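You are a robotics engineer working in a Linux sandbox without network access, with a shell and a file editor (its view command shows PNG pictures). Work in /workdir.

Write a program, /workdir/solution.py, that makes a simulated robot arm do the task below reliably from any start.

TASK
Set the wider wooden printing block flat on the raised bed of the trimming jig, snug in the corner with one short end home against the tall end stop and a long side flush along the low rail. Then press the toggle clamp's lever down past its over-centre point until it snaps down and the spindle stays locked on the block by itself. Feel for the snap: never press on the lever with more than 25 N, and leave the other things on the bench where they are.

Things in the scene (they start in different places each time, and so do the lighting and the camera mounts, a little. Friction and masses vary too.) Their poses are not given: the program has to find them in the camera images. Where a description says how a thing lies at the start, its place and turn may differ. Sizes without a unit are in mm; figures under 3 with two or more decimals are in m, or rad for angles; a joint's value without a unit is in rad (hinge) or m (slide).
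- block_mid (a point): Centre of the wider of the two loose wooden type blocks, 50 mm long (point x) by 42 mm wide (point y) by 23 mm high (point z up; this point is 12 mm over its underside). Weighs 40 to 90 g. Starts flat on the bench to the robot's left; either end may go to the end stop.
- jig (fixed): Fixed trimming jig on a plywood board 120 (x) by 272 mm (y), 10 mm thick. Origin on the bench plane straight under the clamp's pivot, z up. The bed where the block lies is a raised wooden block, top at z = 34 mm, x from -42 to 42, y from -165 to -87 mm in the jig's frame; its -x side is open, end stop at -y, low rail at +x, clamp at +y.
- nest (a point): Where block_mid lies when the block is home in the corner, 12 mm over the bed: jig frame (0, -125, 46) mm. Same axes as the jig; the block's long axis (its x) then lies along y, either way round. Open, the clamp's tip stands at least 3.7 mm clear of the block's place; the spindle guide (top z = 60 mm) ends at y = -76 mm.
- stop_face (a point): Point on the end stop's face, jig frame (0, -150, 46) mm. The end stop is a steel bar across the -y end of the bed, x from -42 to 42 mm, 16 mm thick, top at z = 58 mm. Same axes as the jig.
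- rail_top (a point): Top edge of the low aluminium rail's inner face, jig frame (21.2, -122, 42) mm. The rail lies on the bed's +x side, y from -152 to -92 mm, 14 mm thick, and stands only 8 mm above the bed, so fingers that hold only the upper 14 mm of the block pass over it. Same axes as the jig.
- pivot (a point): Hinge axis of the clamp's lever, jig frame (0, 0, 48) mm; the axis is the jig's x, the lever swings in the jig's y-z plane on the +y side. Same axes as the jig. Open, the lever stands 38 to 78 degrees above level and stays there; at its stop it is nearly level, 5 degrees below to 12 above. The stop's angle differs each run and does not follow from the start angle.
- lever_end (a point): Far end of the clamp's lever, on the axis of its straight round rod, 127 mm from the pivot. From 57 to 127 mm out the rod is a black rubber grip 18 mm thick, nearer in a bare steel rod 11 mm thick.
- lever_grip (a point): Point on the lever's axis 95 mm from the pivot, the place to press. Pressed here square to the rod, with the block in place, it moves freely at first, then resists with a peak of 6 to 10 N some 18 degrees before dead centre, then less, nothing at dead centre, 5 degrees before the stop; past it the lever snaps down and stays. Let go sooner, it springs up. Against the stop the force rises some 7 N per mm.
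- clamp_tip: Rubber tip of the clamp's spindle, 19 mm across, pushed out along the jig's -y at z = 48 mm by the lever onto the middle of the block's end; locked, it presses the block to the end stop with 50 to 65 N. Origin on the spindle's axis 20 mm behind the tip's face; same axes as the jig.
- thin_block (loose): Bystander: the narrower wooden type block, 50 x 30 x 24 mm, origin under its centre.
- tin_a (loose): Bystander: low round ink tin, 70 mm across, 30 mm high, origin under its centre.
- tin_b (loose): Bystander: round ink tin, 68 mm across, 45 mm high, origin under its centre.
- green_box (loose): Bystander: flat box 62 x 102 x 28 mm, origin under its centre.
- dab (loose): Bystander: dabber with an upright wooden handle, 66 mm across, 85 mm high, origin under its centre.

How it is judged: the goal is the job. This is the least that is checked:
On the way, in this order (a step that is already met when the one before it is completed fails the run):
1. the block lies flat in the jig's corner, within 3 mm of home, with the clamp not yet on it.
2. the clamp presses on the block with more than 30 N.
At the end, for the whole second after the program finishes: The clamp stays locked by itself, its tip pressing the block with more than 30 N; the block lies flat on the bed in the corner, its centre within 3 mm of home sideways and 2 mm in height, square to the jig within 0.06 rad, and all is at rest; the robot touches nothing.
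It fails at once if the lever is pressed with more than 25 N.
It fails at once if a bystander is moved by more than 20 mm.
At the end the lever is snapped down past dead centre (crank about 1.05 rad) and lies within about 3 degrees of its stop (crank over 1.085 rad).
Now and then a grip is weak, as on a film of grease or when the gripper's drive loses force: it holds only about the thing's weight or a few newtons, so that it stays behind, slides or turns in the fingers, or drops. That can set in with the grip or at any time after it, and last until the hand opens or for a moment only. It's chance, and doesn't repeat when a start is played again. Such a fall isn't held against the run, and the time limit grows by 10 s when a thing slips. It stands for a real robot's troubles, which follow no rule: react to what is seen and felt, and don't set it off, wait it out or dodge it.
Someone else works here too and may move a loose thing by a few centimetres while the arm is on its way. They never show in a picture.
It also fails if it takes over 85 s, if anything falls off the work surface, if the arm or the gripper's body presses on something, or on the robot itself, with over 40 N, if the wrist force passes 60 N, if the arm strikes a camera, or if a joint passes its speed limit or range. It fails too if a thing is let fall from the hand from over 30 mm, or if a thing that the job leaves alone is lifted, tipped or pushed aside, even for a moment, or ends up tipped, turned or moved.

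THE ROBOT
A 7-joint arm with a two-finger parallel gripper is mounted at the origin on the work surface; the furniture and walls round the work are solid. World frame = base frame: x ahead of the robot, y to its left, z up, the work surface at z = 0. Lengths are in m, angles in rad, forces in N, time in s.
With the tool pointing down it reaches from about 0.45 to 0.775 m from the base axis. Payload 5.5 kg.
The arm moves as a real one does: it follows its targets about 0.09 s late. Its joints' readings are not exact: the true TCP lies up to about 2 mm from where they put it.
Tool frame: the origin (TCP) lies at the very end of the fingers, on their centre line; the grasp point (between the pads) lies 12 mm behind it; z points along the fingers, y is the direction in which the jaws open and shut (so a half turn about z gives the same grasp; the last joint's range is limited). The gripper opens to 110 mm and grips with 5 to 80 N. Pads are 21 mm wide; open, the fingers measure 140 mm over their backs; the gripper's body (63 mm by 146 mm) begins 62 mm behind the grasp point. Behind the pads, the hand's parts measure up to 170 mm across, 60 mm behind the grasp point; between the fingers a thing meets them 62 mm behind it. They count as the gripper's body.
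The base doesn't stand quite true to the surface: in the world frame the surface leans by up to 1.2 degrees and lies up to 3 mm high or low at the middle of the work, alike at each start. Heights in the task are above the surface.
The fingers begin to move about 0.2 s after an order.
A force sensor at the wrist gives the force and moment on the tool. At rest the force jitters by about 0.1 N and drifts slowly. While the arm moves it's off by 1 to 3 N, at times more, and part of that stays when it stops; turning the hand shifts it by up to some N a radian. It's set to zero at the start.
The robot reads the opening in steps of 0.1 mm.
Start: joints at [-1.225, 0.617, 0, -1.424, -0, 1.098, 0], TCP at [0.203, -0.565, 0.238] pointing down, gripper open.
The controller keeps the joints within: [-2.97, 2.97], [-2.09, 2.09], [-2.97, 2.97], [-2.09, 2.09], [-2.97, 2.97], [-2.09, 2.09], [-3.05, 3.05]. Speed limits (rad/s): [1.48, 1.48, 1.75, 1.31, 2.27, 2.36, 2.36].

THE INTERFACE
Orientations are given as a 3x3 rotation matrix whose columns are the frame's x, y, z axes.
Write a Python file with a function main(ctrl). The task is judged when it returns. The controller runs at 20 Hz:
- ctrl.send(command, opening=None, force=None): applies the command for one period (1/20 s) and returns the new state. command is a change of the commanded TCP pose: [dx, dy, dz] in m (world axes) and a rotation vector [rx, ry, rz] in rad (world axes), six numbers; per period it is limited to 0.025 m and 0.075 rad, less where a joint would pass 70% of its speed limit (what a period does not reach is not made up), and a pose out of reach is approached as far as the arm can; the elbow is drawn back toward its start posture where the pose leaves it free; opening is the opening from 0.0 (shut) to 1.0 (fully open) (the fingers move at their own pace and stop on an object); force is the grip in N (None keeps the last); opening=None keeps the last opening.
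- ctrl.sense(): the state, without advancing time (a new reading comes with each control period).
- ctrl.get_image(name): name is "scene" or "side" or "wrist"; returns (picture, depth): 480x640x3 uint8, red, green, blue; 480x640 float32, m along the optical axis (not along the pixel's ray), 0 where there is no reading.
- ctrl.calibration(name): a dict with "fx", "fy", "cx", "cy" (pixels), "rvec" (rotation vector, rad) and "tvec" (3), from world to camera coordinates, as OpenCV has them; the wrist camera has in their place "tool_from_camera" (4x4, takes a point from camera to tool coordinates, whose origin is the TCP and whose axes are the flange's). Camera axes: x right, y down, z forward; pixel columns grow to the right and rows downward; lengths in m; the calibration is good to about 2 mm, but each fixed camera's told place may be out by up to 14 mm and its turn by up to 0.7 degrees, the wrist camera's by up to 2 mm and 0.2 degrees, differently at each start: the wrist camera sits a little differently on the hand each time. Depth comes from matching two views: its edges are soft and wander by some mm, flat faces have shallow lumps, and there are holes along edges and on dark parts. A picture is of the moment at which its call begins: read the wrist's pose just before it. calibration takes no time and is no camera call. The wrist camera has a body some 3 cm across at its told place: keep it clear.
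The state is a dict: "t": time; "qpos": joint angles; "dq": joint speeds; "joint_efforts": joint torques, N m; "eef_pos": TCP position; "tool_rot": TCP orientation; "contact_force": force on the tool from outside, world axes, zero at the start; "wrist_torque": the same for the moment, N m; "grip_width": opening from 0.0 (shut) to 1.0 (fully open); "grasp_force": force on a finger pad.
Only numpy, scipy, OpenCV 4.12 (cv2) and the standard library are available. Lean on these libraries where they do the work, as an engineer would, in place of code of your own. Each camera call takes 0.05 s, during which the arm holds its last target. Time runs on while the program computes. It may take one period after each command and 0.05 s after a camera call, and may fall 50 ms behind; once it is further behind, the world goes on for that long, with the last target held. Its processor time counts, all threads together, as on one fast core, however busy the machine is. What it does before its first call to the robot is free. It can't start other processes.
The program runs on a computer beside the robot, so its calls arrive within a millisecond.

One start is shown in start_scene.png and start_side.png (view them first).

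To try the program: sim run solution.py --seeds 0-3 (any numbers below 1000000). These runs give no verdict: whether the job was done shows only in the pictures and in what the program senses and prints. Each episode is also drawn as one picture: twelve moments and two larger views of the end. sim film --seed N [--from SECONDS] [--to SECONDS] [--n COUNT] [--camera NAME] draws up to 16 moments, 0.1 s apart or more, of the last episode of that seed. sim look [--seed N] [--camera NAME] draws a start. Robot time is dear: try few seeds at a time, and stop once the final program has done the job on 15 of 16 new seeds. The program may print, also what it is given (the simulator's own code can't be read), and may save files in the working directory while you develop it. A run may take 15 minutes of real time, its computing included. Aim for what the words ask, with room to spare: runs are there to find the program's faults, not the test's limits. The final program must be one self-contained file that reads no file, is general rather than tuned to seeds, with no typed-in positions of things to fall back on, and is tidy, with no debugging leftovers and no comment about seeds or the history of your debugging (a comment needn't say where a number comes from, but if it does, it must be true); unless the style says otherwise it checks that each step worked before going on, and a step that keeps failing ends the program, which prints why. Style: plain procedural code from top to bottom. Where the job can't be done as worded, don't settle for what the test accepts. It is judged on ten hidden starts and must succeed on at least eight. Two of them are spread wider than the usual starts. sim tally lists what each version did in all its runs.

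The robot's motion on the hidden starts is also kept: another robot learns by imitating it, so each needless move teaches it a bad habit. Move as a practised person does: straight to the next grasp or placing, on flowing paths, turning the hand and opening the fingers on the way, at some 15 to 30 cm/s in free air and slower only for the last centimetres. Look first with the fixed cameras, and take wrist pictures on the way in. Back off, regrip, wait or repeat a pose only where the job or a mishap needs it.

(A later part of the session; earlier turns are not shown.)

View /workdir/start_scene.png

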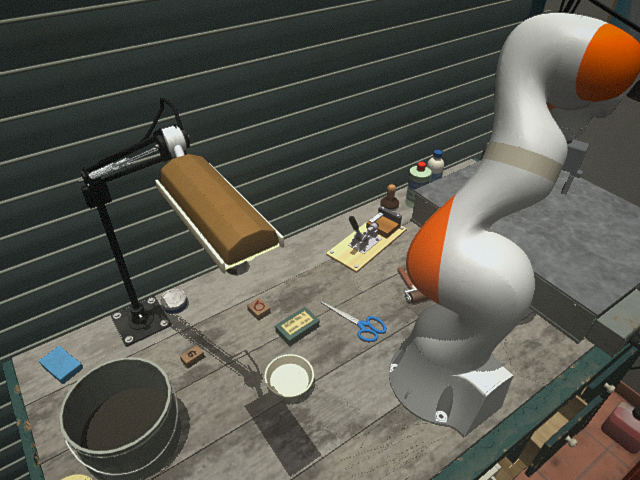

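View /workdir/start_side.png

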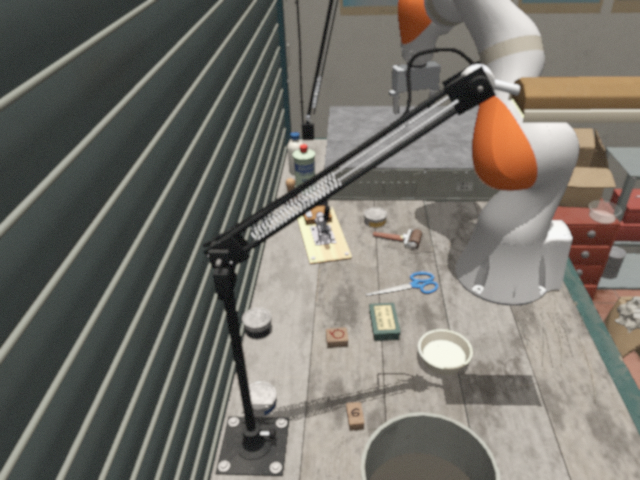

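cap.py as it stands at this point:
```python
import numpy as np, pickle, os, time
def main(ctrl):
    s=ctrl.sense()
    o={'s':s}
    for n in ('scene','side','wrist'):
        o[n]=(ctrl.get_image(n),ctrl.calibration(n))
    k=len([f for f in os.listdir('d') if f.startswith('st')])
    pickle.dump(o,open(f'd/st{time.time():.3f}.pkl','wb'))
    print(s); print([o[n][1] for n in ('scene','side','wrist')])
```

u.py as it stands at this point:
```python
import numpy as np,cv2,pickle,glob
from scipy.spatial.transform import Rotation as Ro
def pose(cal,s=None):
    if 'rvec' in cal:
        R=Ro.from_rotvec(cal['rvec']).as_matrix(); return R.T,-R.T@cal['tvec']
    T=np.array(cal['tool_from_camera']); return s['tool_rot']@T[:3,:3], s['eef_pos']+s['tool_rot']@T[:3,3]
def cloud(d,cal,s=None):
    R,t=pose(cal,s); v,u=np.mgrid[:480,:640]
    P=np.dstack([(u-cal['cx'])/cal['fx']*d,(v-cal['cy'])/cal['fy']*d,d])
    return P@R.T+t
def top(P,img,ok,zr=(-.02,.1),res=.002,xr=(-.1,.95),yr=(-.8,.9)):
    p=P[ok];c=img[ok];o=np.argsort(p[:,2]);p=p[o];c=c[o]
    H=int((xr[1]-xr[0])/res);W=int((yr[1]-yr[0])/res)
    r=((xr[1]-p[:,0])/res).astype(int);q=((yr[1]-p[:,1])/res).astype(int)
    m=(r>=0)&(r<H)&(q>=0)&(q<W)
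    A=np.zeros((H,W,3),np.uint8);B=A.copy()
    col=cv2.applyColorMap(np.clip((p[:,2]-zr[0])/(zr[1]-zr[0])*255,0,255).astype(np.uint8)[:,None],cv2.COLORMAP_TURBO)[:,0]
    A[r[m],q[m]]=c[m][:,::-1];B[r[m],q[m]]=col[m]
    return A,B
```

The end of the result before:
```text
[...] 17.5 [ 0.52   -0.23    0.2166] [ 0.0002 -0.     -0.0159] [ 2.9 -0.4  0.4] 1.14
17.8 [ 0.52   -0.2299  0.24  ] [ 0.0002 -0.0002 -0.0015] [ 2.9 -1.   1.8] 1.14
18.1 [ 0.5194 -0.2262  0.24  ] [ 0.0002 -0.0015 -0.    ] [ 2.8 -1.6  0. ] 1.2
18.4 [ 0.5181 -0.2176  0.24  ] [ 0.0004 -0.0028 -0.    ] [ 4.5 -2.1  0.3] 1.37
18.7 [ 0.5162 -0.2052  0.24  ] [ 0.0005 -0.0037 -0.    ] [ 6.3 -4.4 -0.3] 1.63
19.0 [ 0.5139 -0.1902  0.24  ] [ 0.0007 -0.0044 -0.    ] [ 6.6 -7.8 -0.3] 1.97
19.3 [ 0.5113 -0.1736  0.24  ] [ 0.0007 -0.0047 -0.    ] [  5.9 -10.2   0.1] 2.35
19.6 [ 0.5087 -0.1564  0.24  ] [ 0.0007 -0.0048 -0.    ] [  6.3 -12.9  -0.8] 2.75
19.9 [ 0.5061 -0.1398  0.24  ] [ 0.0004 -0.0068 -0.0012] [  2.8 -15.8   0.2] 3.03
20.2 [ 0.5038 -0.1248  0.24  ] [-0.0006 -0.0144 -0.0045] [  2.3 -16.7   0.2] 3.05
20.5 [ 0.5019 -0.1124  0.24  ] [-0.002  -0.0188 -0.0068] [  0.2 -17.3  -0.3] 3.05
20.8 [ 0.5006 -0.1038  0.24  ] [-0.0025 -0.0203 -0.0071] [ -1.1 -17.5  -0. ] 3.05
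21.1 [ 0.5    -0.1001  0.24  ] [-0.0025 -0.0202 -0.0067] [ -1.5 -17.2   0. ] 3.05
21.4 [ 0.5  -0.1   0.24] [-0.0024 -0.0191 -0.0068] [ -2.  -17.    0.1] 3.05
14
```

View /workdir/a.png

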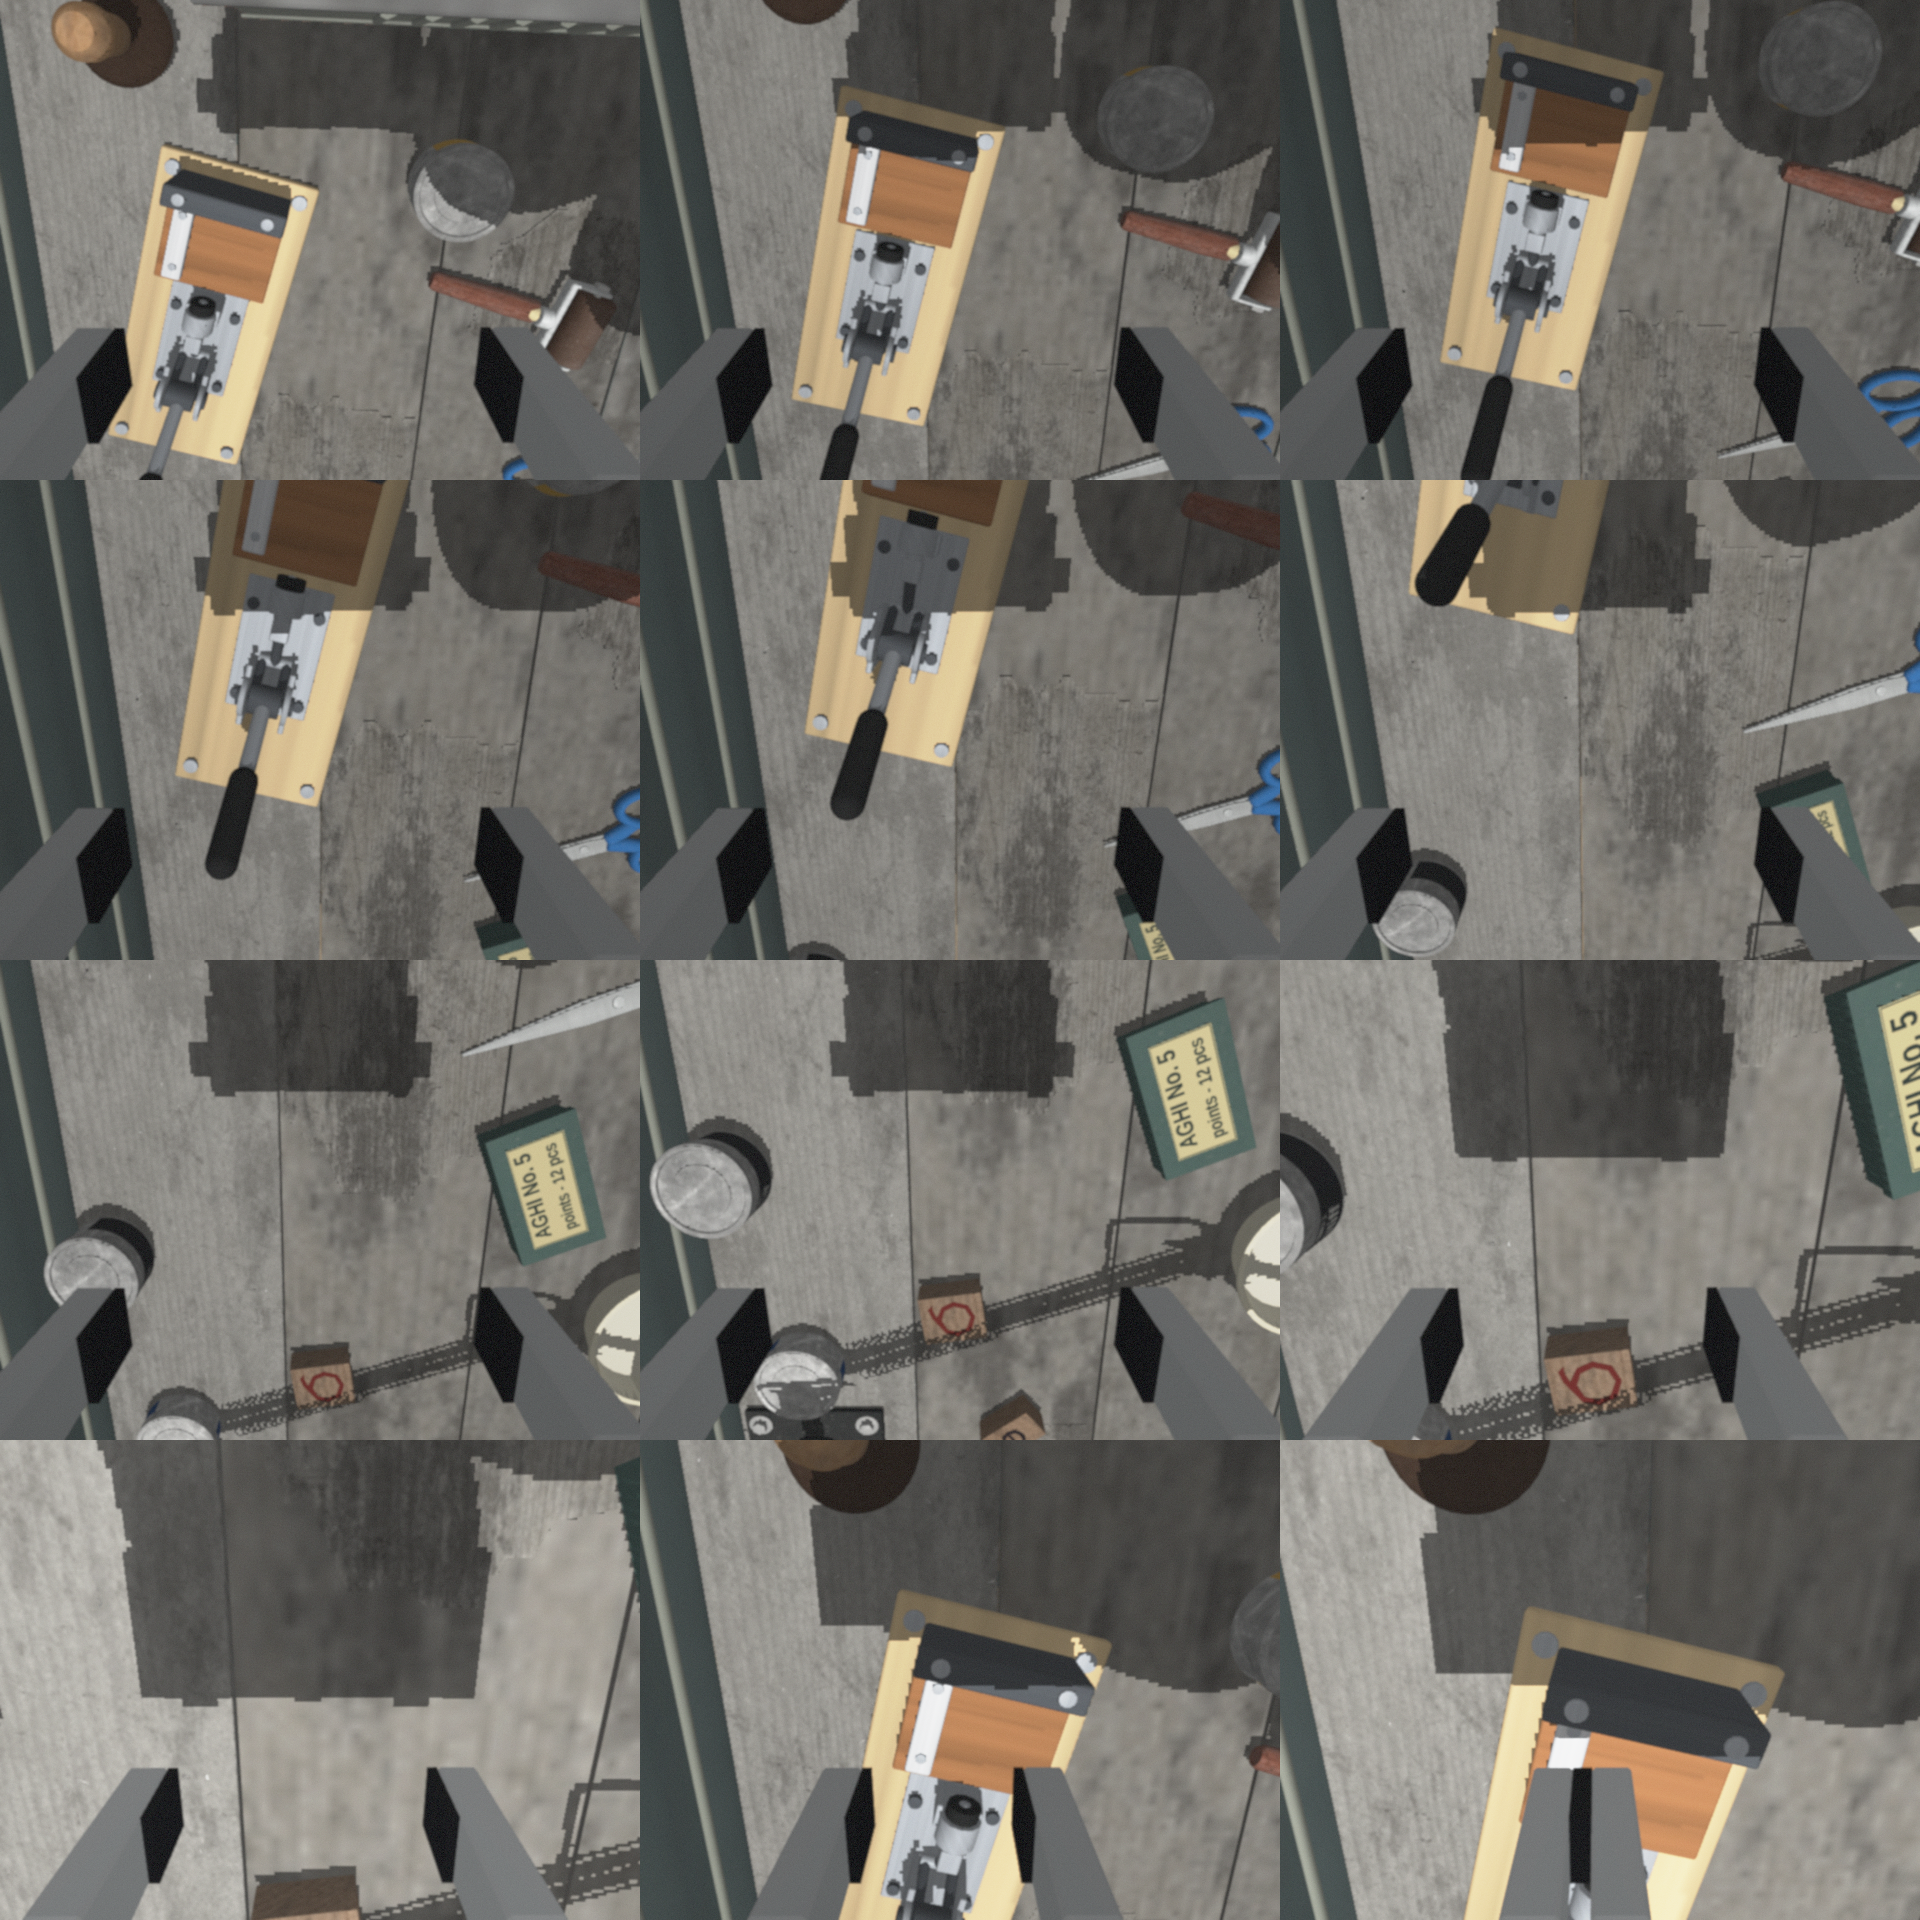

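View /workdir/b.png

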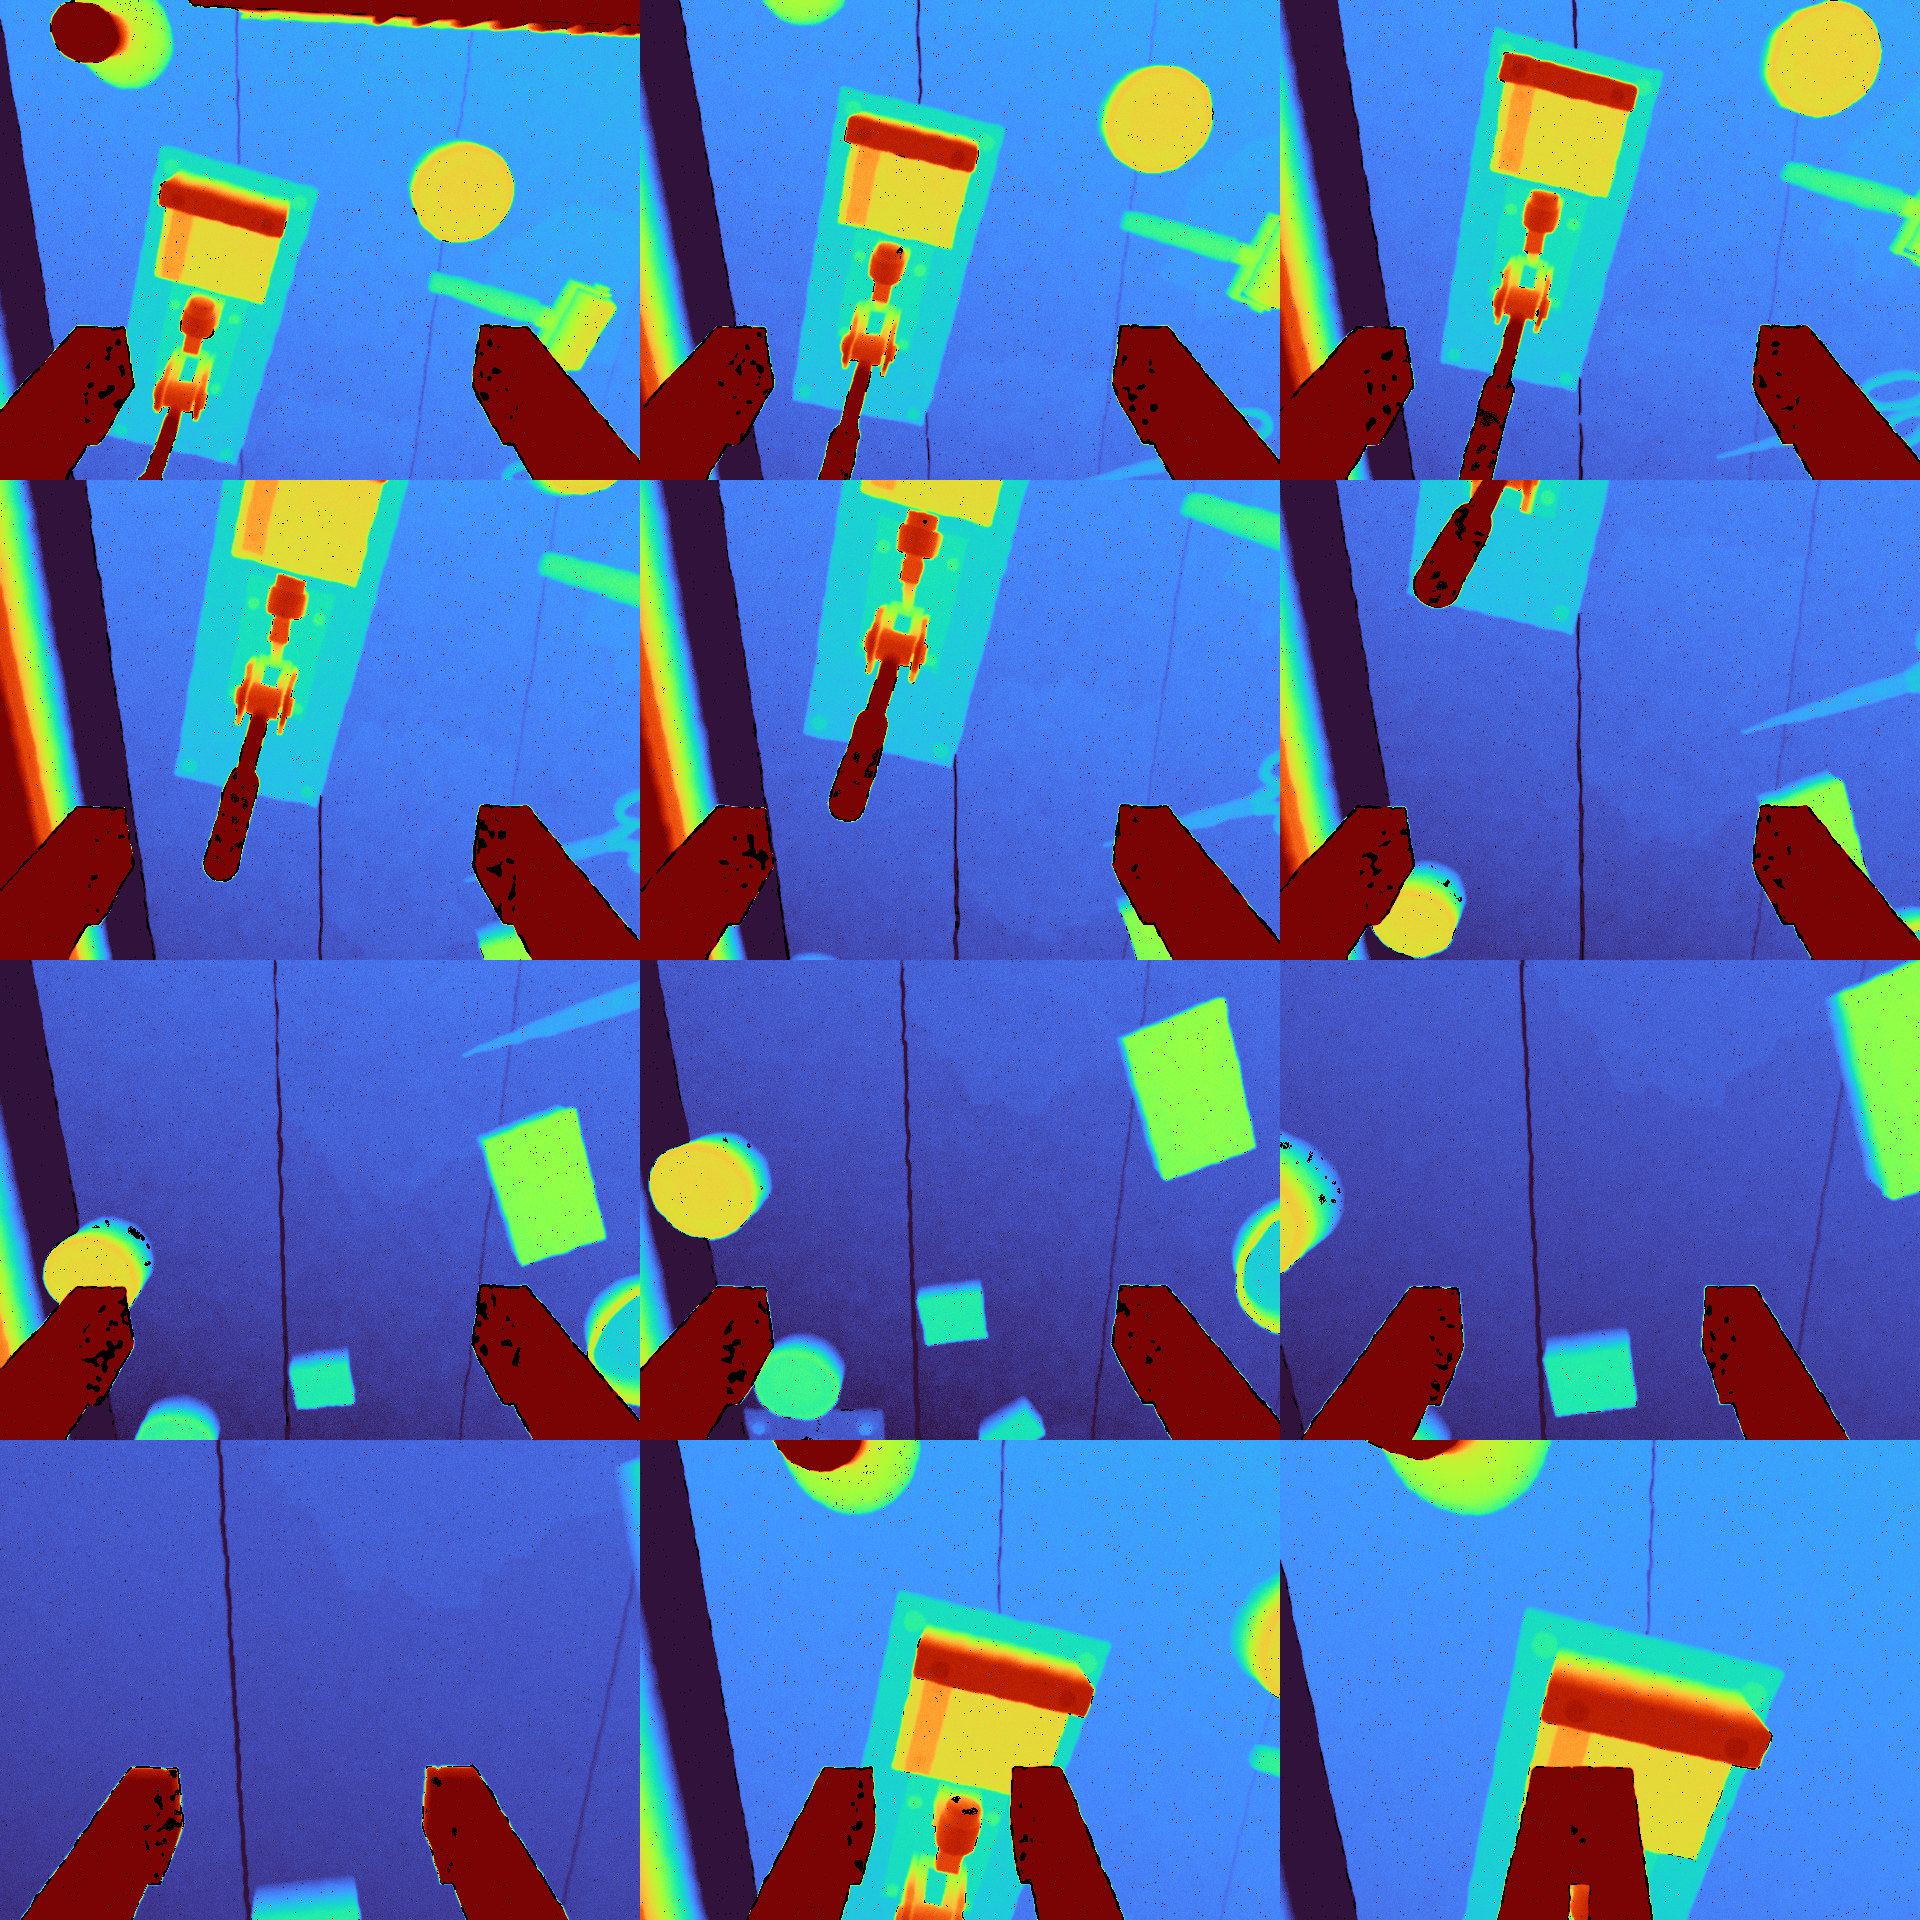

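```bash
cd /workdir; sim run cap.py --seeds 6-15 | grep -c ran; cat > t1.py <<'E'
from u import *
np.set_printoptions(precision=4,suppress=True,linewidth=150)
log,pics=pickle.load(open('d/ex.pkl','rb'))
def plane(P,d):
    p=P[::6,::6][d[::6,::6]>0];p=p[abs(p[:,2])<.04];A=np.c_[p[:,:2],np.ones(len(p))];c=np.array([0,0,np.median(p[:,2])])
    for tol in (.012,.006,.003,.002,.002):
        m=abs(p[:,2]-A@c)<tol;c=np.linalg.lstsq(A[m],p[m,2],rcond=None)[0]
    return c,np.std((p[:,2]-A@c)[m])
E=[((-42,-148),(-42,-90),(-1,0),34,10),((42,-148),(42,-90),(1,0),34,10),((-39,-87),(-14,-87),(0,1),34,10),((14,-87),(39,-87),(0,1),34,10),
((-39,-150),(18,-150),(0,1),58,34),((-39,-166),(39,-166),(0,-1),58,10),((21.2,-140),(21.2,-95),(-1,0),42,34),((35.2,-140),(35.2,-95),(1,0),42,34),
((-60,-170),(-60,70),(-1,0),10,0),((60,-170),(60,70),(1,0),10,0),((-55,-186),(55,-186),(0,-1),10,0),((-55,86),(-15,86),(0,1),10,0),((15,86),(55,86),(0,1),10,0)]
outs=[]
for k,(s,(im,d),cal) in enumerate(pics):
    P=cloud(d,cal,s);c,sd=plane(P,d);print(k,c,c@[.53,-.1,1],sd)
    if k not in(0,1,2,3,4,5,11,12,13):continue
    R,t=pose(cal,s);n=np.r_[-c[:2],1];n/=np.linalg.norm(n)
    H=((P[...,2]-P[...,:2]@c[:2]-c[2])*n[2]).astype(np.float32);H[d==0]=np.nan
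    if k==0:
        H2=np.nan_to_num(H);m=((H2>.006)&(H2<.2)).astype(np.uint8);_,L=cv2.connectedComponents(m);b=(L==L[250,220])&(H2<.012)
        r=cv2.minAreaRect((P[b][:,:2]*1000).astype(np.float32));print(r)
        th=np.radians((r[2]+45)%90-45);x=np.array([r[0][0]/1000-np.sin(th)*.05,r[0][1]/1000+np.cos(th)*.05,th])
    for it in range(4):
        ex=np.array([np.cos(x[2]),np.sin(x[2]),0]);ex-=n*(ex@n);ex/=np.linalg.norm(ex);F=np.c_[ex,np.cross(n,ex),n];o=np.r_[x[:2],c@[x[0],x[1],1]]
        cam=(t-o)@F;A=[];B=[];rep=[]
        for a,b,nn,zt,zl in E:
            a=np.array(a)/1e3;b=np.array(b)/1e3;nn=np.array(nn);zt/=1e3;zl/=1e3;q=np.linspace(a,b,20);ss=np.linspace(-.006,.006,49)
            z=np.where((cam[:2]-q)@nn>0,(zt+zl)/2,zt)
            Q=np.dstack([q[:,None]+ss[None,:,None]*nn,z[:,None]+0*ss]);C=(Q@F.T+o-t)@R
            h=cv2.remap(H,(C[...,0]/C[...,2]*cal['fx']+cal['cx']).astype('f'),(C[...,1]/C[...,2]*cal['fy']+cal['cy']).astype('f'),cv2.INTER_LINEAR,borderValue=np.nan)
            rr=[]
            for i in range(20):
                g=np.isfinite(h[i]);hh=h[i][g];s2=ss[g]
                if len(hh)<25 or abs(hh[0]-zt)>.003 or hh.max()>zt+.004:continue
                j=np.argmax(hh<(zt+zl)/2)
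                if j==0:continue
                e=np.interp((zt+zl)/2,hh[[j,j-1]],s2[[j,j-1]]);rr.append(e);A.append([*nn,-q[i,1]*nn[0]+q[i,0]*nn[1]]);B.append(e)
            rep.append(np.median(rr)*1e3 if len(rr)>3 else np.nan)
        u=np.linalg.lstsq(np.array(A),np.array(B),rcond=None)[0];x[:2]+=F[:2,:2]@u[:2];x[2]+=u[2]
    print('   nest',(F@[0,-.125,0]+o)*1e3,np.degrees(x[2]),np.round(rep,1))
    J=(P-o)@F
    if k==3:
        A_,B_=top(J,im,d>0,(0,.08),.0007,(-.08,.08),(-.21,.12));cv2.imwrite('a.png',cv2.resize(np.vstack([A_,B_]),None,fx=3,fy=3,interpolation=0))
        for y in np.arange(-.1,.1,.005):
            m=(d>0)&(abs(J[...,1]-y)<.001);print(round(y*1e3),[int(np.median(J[m&(abs(J[...,0]-xx)<.001)][:,2])*1e3) if (m&(abs(J[...,0]-xx)<.001)).any() else -1 for xx in np.arange(-.035,.036,.005)])
    if k in(2,11):
        for nm,(xx,yy) in dict(bed=(-.01,-.12),stop=(0,-.158),rail=(.028,-.12),bolt=(.028,-.1),board=(-.05,-.05)).items():
            m=(d>0)&(abs(J[...,0]-xx)<.002)&(abs(J[...,1]-yy)<.002);print(nm,np.median(J[m][:,2]))
s,(im,d),cal=pics[12];T=(cloud(d,cal,s)-s['eef_pos'])@s['tool_rot'];m=(d>0)&(T[...,2]<.01)
for z in np.arange(-.04,.004,.002):
    q=T[m&(abs(T[...,2]-z)<.001)]
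    if len(q):print(round(z*1e3),len(q),np.percentile(q[:,0],[5,50,95])*1e3,np.percentile(q[:,1],[1,99])*1e3)
E
python3 t1.py
```

View /workdir/a.png

```text
10
0 [-0.0083 -0.0167  0.0052] 0.002486349702670319 0.0007639089688816134
((527.43017578125, -131.77407836914062), (270.4329528808594, 134.2388916015625), 76.34009552001953)
   nest [ 502.9738 -202.4742    4.4196] -13.993228027515503 [ 0.   nan  nan  nan  nan  nan -0.4 -0.1  0.1 -0.3 -1.5  nan  nan]
1 [-0.0085 -0.0166  0.0052] 0.0023650061086429998 0.0007998389097165972
   nest [ 503.1782 -201.4742    4.2727] -13.800974057579968 [ 0.   nan  nan  nan  nan  nan  0.3  0.2 -0.5 -0.2 -0.6 -0.6  0. ]
2 [-0.0082 -0.0167  0.005 ] 0.00231007870251091 0.0008004088003785657
   nest [ 503.1366 -201.7026    4.227 ] -13.75213766604531 [-0.1  nan  nan  nan  nan  nan -0.1  0.  -0.1 -0.1 -0.4 -0.5 -0.1]
bed 0.03426842099245482
stop 0.05804351349519554
rail 0.042450036519991845
bolt 0.040489347144433696
board 0.010395488962786328
3 [-0.0082 -0.0169  0.0049] 0.002219237070646668 0.0007770131217227661
   nest [ 503.0054 -201.3343    4.1494] -13.87532993712268 [-0.1  nan  nan  nan  nan  nan  0.2  0.  -0.1 -0.1 -0.3  0.2 -0.4]
-100 [34, 34, 34, 34, 34, 34, 33, 34, 34, 34, 34, 34, 40, 39, 37]
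-95 [28, 31, 30, 28, 28, 30, 30, 31, 30, 31, 30, 32, 263, 288, 31]
-90 [16, 17, 16, 16, 13, 14, 55, 57, 55, 19, 16, 18, 279, 237, 250]
-85 [10, 11, 10, 11, 12, 24, 56, 57, 55, 13, 10, 11, 278, 11, 10]
-80 [10, 12, 13, 13, 12, 53, 59, 60, 58, 52, 13, 253, 271, 13, 10]
-75 [10, 11, 13, 12, 13, 53, 57, 59, 58, 52, 16, 255, 14, 14, 9]
-70 [9, 13, 15, 13, 13, 50, 58, 59, 58, 51, 18, 237, 16, 12, 10]
-65 [9, 13, 18, 18, 13, 40, 49, 54, 52, 42, 22, 16, 18, 13, 10]
-60 [10, 13, 15, 14, 13, 29, 49, 54, 53, 31, 14, 13, 13, 12, 10]
-55 [10, 12, 13, 13, 13, 18, 49, 54, 53, 21, 14, 13, 13, 12, 10]
-50 [10, 12, 13, 13, 12, 13, 27, 52, 50, 20, 13, 12, 13, 13, 10]
-45 [10, 13, 13, 13, 12, 13, 23, 43, -1, 18, 13, 13, 13, 13, 10]
-40 [10, 12, 13, 14, 13, 12, 21, 37, -1, 17, 14, 13, 13, 13, 10]
-35 [10, 11, 13, 13, 13, 13, 22, 31, 23, 15, 13, 13, 13, 13, 10]
-30 [9, 11, 13, 13, 32, 23, 24, 26, 24, 24, 31, 13, 13, 12, 9]
-25 [10, 11, 13, 13, 47, 30, 24, 20, 18, 31, 48, 13, 12, 12, 10]
-20 [11, 11, 13, 13, 51, 38, 30, 14, 14, 38, 53, 16, 13, 12, 9]
-15 [10, 13, 13, 13, 59, 53, 54, 55, 56, 52, 59, 31, 12, 12, 10]
-10 [10, 13, 12, 28, 61, 56, 58, 58, 57, 57, 61, 32, 12, 12, 10]
-5 [10, 13, 13, 14, 60, 57, 59, 64, 59, 57, 61, 26, 13, 13, 10]
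0 [10, 11, 18, 15, 59, 50, 64, 73, 65, 53, 58, 45, 18, 12, 10]
5 [10, 12, 17, 27, -1, -1, 65, 80, 68, -1, 52, -1, 18, 11, 10]
10 [9, 12, 13, 25, 47, -1, 57, 88, 75, 36, 49, -1, 15, 12, 10]
15 [10, 10, 11, -1, 43, -1, 57, 97, 89, 31, 44, 34, 15, 9, 9]
20 [10, 10, 11, 17, -1, -1, 73, 111, 107, 23, 34, -1, -1, 9, 9]
25 [10, 10, 10, 10, -1, -1, 117, 120, 117, 25, 22, -1, 9, 9, 10]
30 [10, 10, 10, 9, -1, 11, 124, 128, 127, 33, 12, 14, 10, 9, 10]
35 [9, 10, 9, 10, -1, 11, 133, 137, 133, 102, 11, 13, 9, 10, 10]
40 [10, 10, 9, 10, 10, 10, 142, 145, 141, 28, 9, 10, 10, 9, 10]
45 [9, 10, 10, 10, 10, 10, 150, 154, 150, 70, 10, 10, 10, 11, 10]
50 [10, 10, 11, 10, 10, 10, 12, 156, 155, 29, 9, 9, 10, 10, 10]
55 [10, 11, 9, 10, 10, 11, 11, -1, -1, 29, 10, 10, 9, 9, 10]
60 [11, 10, 9, 10, 10, 10, 11, -1, -1, 127, 10, 9, 9, 9, 9]
65 [10, 9, 10, 10, 10, 10, 10, -1, -1, 117, 9, 10, 10, 9, 10]
70 [9, 10, 10, 10, 10, 10, 9, -1, -1, 127, 9, 10, 9, 10, 10]
75 [9, 10, 10, 10, 10, 9, 10, -1, -1, 131, 10, 9, 10, 10, 10]
80 [10, 10, 10, 9, 10, 10, 9, -1, -1, -1, 10, 10, 10, 9, 9]
85 [9, 9, 9, 9, 9, 9, -1, -1, -1, -1, 8, 8, 9, 8, 9]
90 [4, -1, 5, 4, -1, 4, 8, -1, -1, -1, 3, -1, 4, 4, 4]
95 [0, 0, 0, 0, 0, 0, 1, -1, -1, -1, -1, 0, 0, 0, 0]
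4 [-0.0078 -0.0168  0.0046] 0.002159950108491379 0.0007789401070634684
   nest [ 502.8628 -202.0611    4.0894] -13.799011915612917 [ 0.2  nan  nan  nan  nan  nan -0.2  0.  -0.  -0.3  nan  0.3 -0.1]
5 [-0.0078 -0.017   0.0045] 0.0021143069482523493 0.0007927160080129419
   nest [ 502.6012 -201.8316    4.0609] -13.820409500768912 [-0.2  nan  nan  nan  nan  nan  nan  nan -0.4 -0.1  nan  0.1 -0.1]
6 [-0.0071 -0.0181  0.0043] 0.0023440954990753076 0.0007607283387139293
7 [-0.0069 -0.0191  0.0044] 0.0026580126518161926 0.000763974285210069
8 [-0.0063 -0.019   0.0042] 0.0027401853015413696 0.000762228687508942
9 [-0.0061 -0.0198  0.0044] 0.003137428583255858 0.0006997873302218279
10 [-0.0057 -0.0208  0.0045] 0.0035375153745764187 0.0006796961189533384
11 [-0.0072 -0.0178  0.0043] 0.0022387634807227554 0.0006877744693996295
   nest [ 503.1918 -201.2938    4.2327] -14.052479161266165 [-0.1 -0.2  nan  nan  nan  nan -0.1 -0.  -0.4 -0.4  0.   nan  nan]
bed 0.03457163468686254
stop 0.1642829632288471
rail 0.04217889309176501
bolt 0.04052502365902671
board nan
12 [-0.0072 -0.0179  0.0043] 0.0022527724768413742 0.000656518723879516
   nest [ 503.1255 -201.4189    4.2574] -13.824981604634058 [-0.1 -0.2  nan  nan  nan  nan  nan -0.  -0.3 -0.3  0.   nan  nan]
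13 [-0.0104 -0.0195  0.0064] 0.0028443268965660435 0.0007867363081940892
   nest [ 502.9807 -202.6379    5.1273] -13.808114108364682 [ 0.2  nan  nan  nan  nan  nan -0.5  nan -0.2 -0.5  nan -0.  -0.2]
-40 590 [-11.2317 -10.4895  -5.1163] [-14.9739  16.4294]
-38 558 [-11.1986 -10.4967  -0.8169] [-15.3828  16.5435]
-36 541 [-11.2213 -10.5132   0.489 ] [-14.436   15.5653]
-34 488 [-11.1608 -10.474    0.5608] [-14.7928  14.3147]
-32 496 [-11.0431 -10.373    4.1576] [-15.3175  15.8506]
-30 731 [-11.0296  -9.9621   6.9761] [-15.8501  14.0126]
-28 1525 [-10.8127  -4.1487   9.0709] [-14.414   13.8156]
-26 528 [-11.0888 -10.3421  -6.3313] [-15.4925  14.7306]
-24 479 [-11.1503 -10.4118  -9.5231] [-14.7832  14.6564]
-22 465 [-11.1173 -10.4037  -9.3388] [-14.6531  14.1269]
-20 437 [-11.071  -10.4439  -9.321 ] [-15.2843  14.4885]
-18 416 [-11.1087 -10.4922  -9.6099] [-14.7784  13.992 ]
-16 370 [-11.0707 -10.4603  -9.3016] [-14.6852  16.0215]
-14 369 [-11.1285 -10.4163  -9.5576] [-14.8765  14.4478]
-12 367 [-11.1111 -10.3506  -9.5238] [-15.2359  14.8345]
-10 376 [-11.0904 -10.4128  -9.5328] [-14.5806  15.6425]
-8 354 [-11.0626 -10.5342  -9.626 ] [-14.9192  14.3382]
-6 331 [-11.0284 -10.5216  -9.4818] [-15.0484  14.8207]
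-4 197 [-10.7146 -10.259   -4.1574] [-15.2359  22.045 ]
-2 55 [-10.0012  -9.323   40.5877] [-19.6992  15.9997]
0 46 [-9.0584 -8.3469 43.5452] [-16.0778  31.4036]
2 154 [-102.2366 -101.6576   -1.1406] [-16.1616  50.5834]
numpy/_core/fromnumeric.py:3860: RuntimeWarning: Mean of empty slice.
  return _methods._mean(a, axis=axis, dtype=dtype,
numpy/_core/_methods.py:144: RuntimeWarning: invalid value encountered in scalar divide
  ret = ret.dtype.type(ret / rcount)
```

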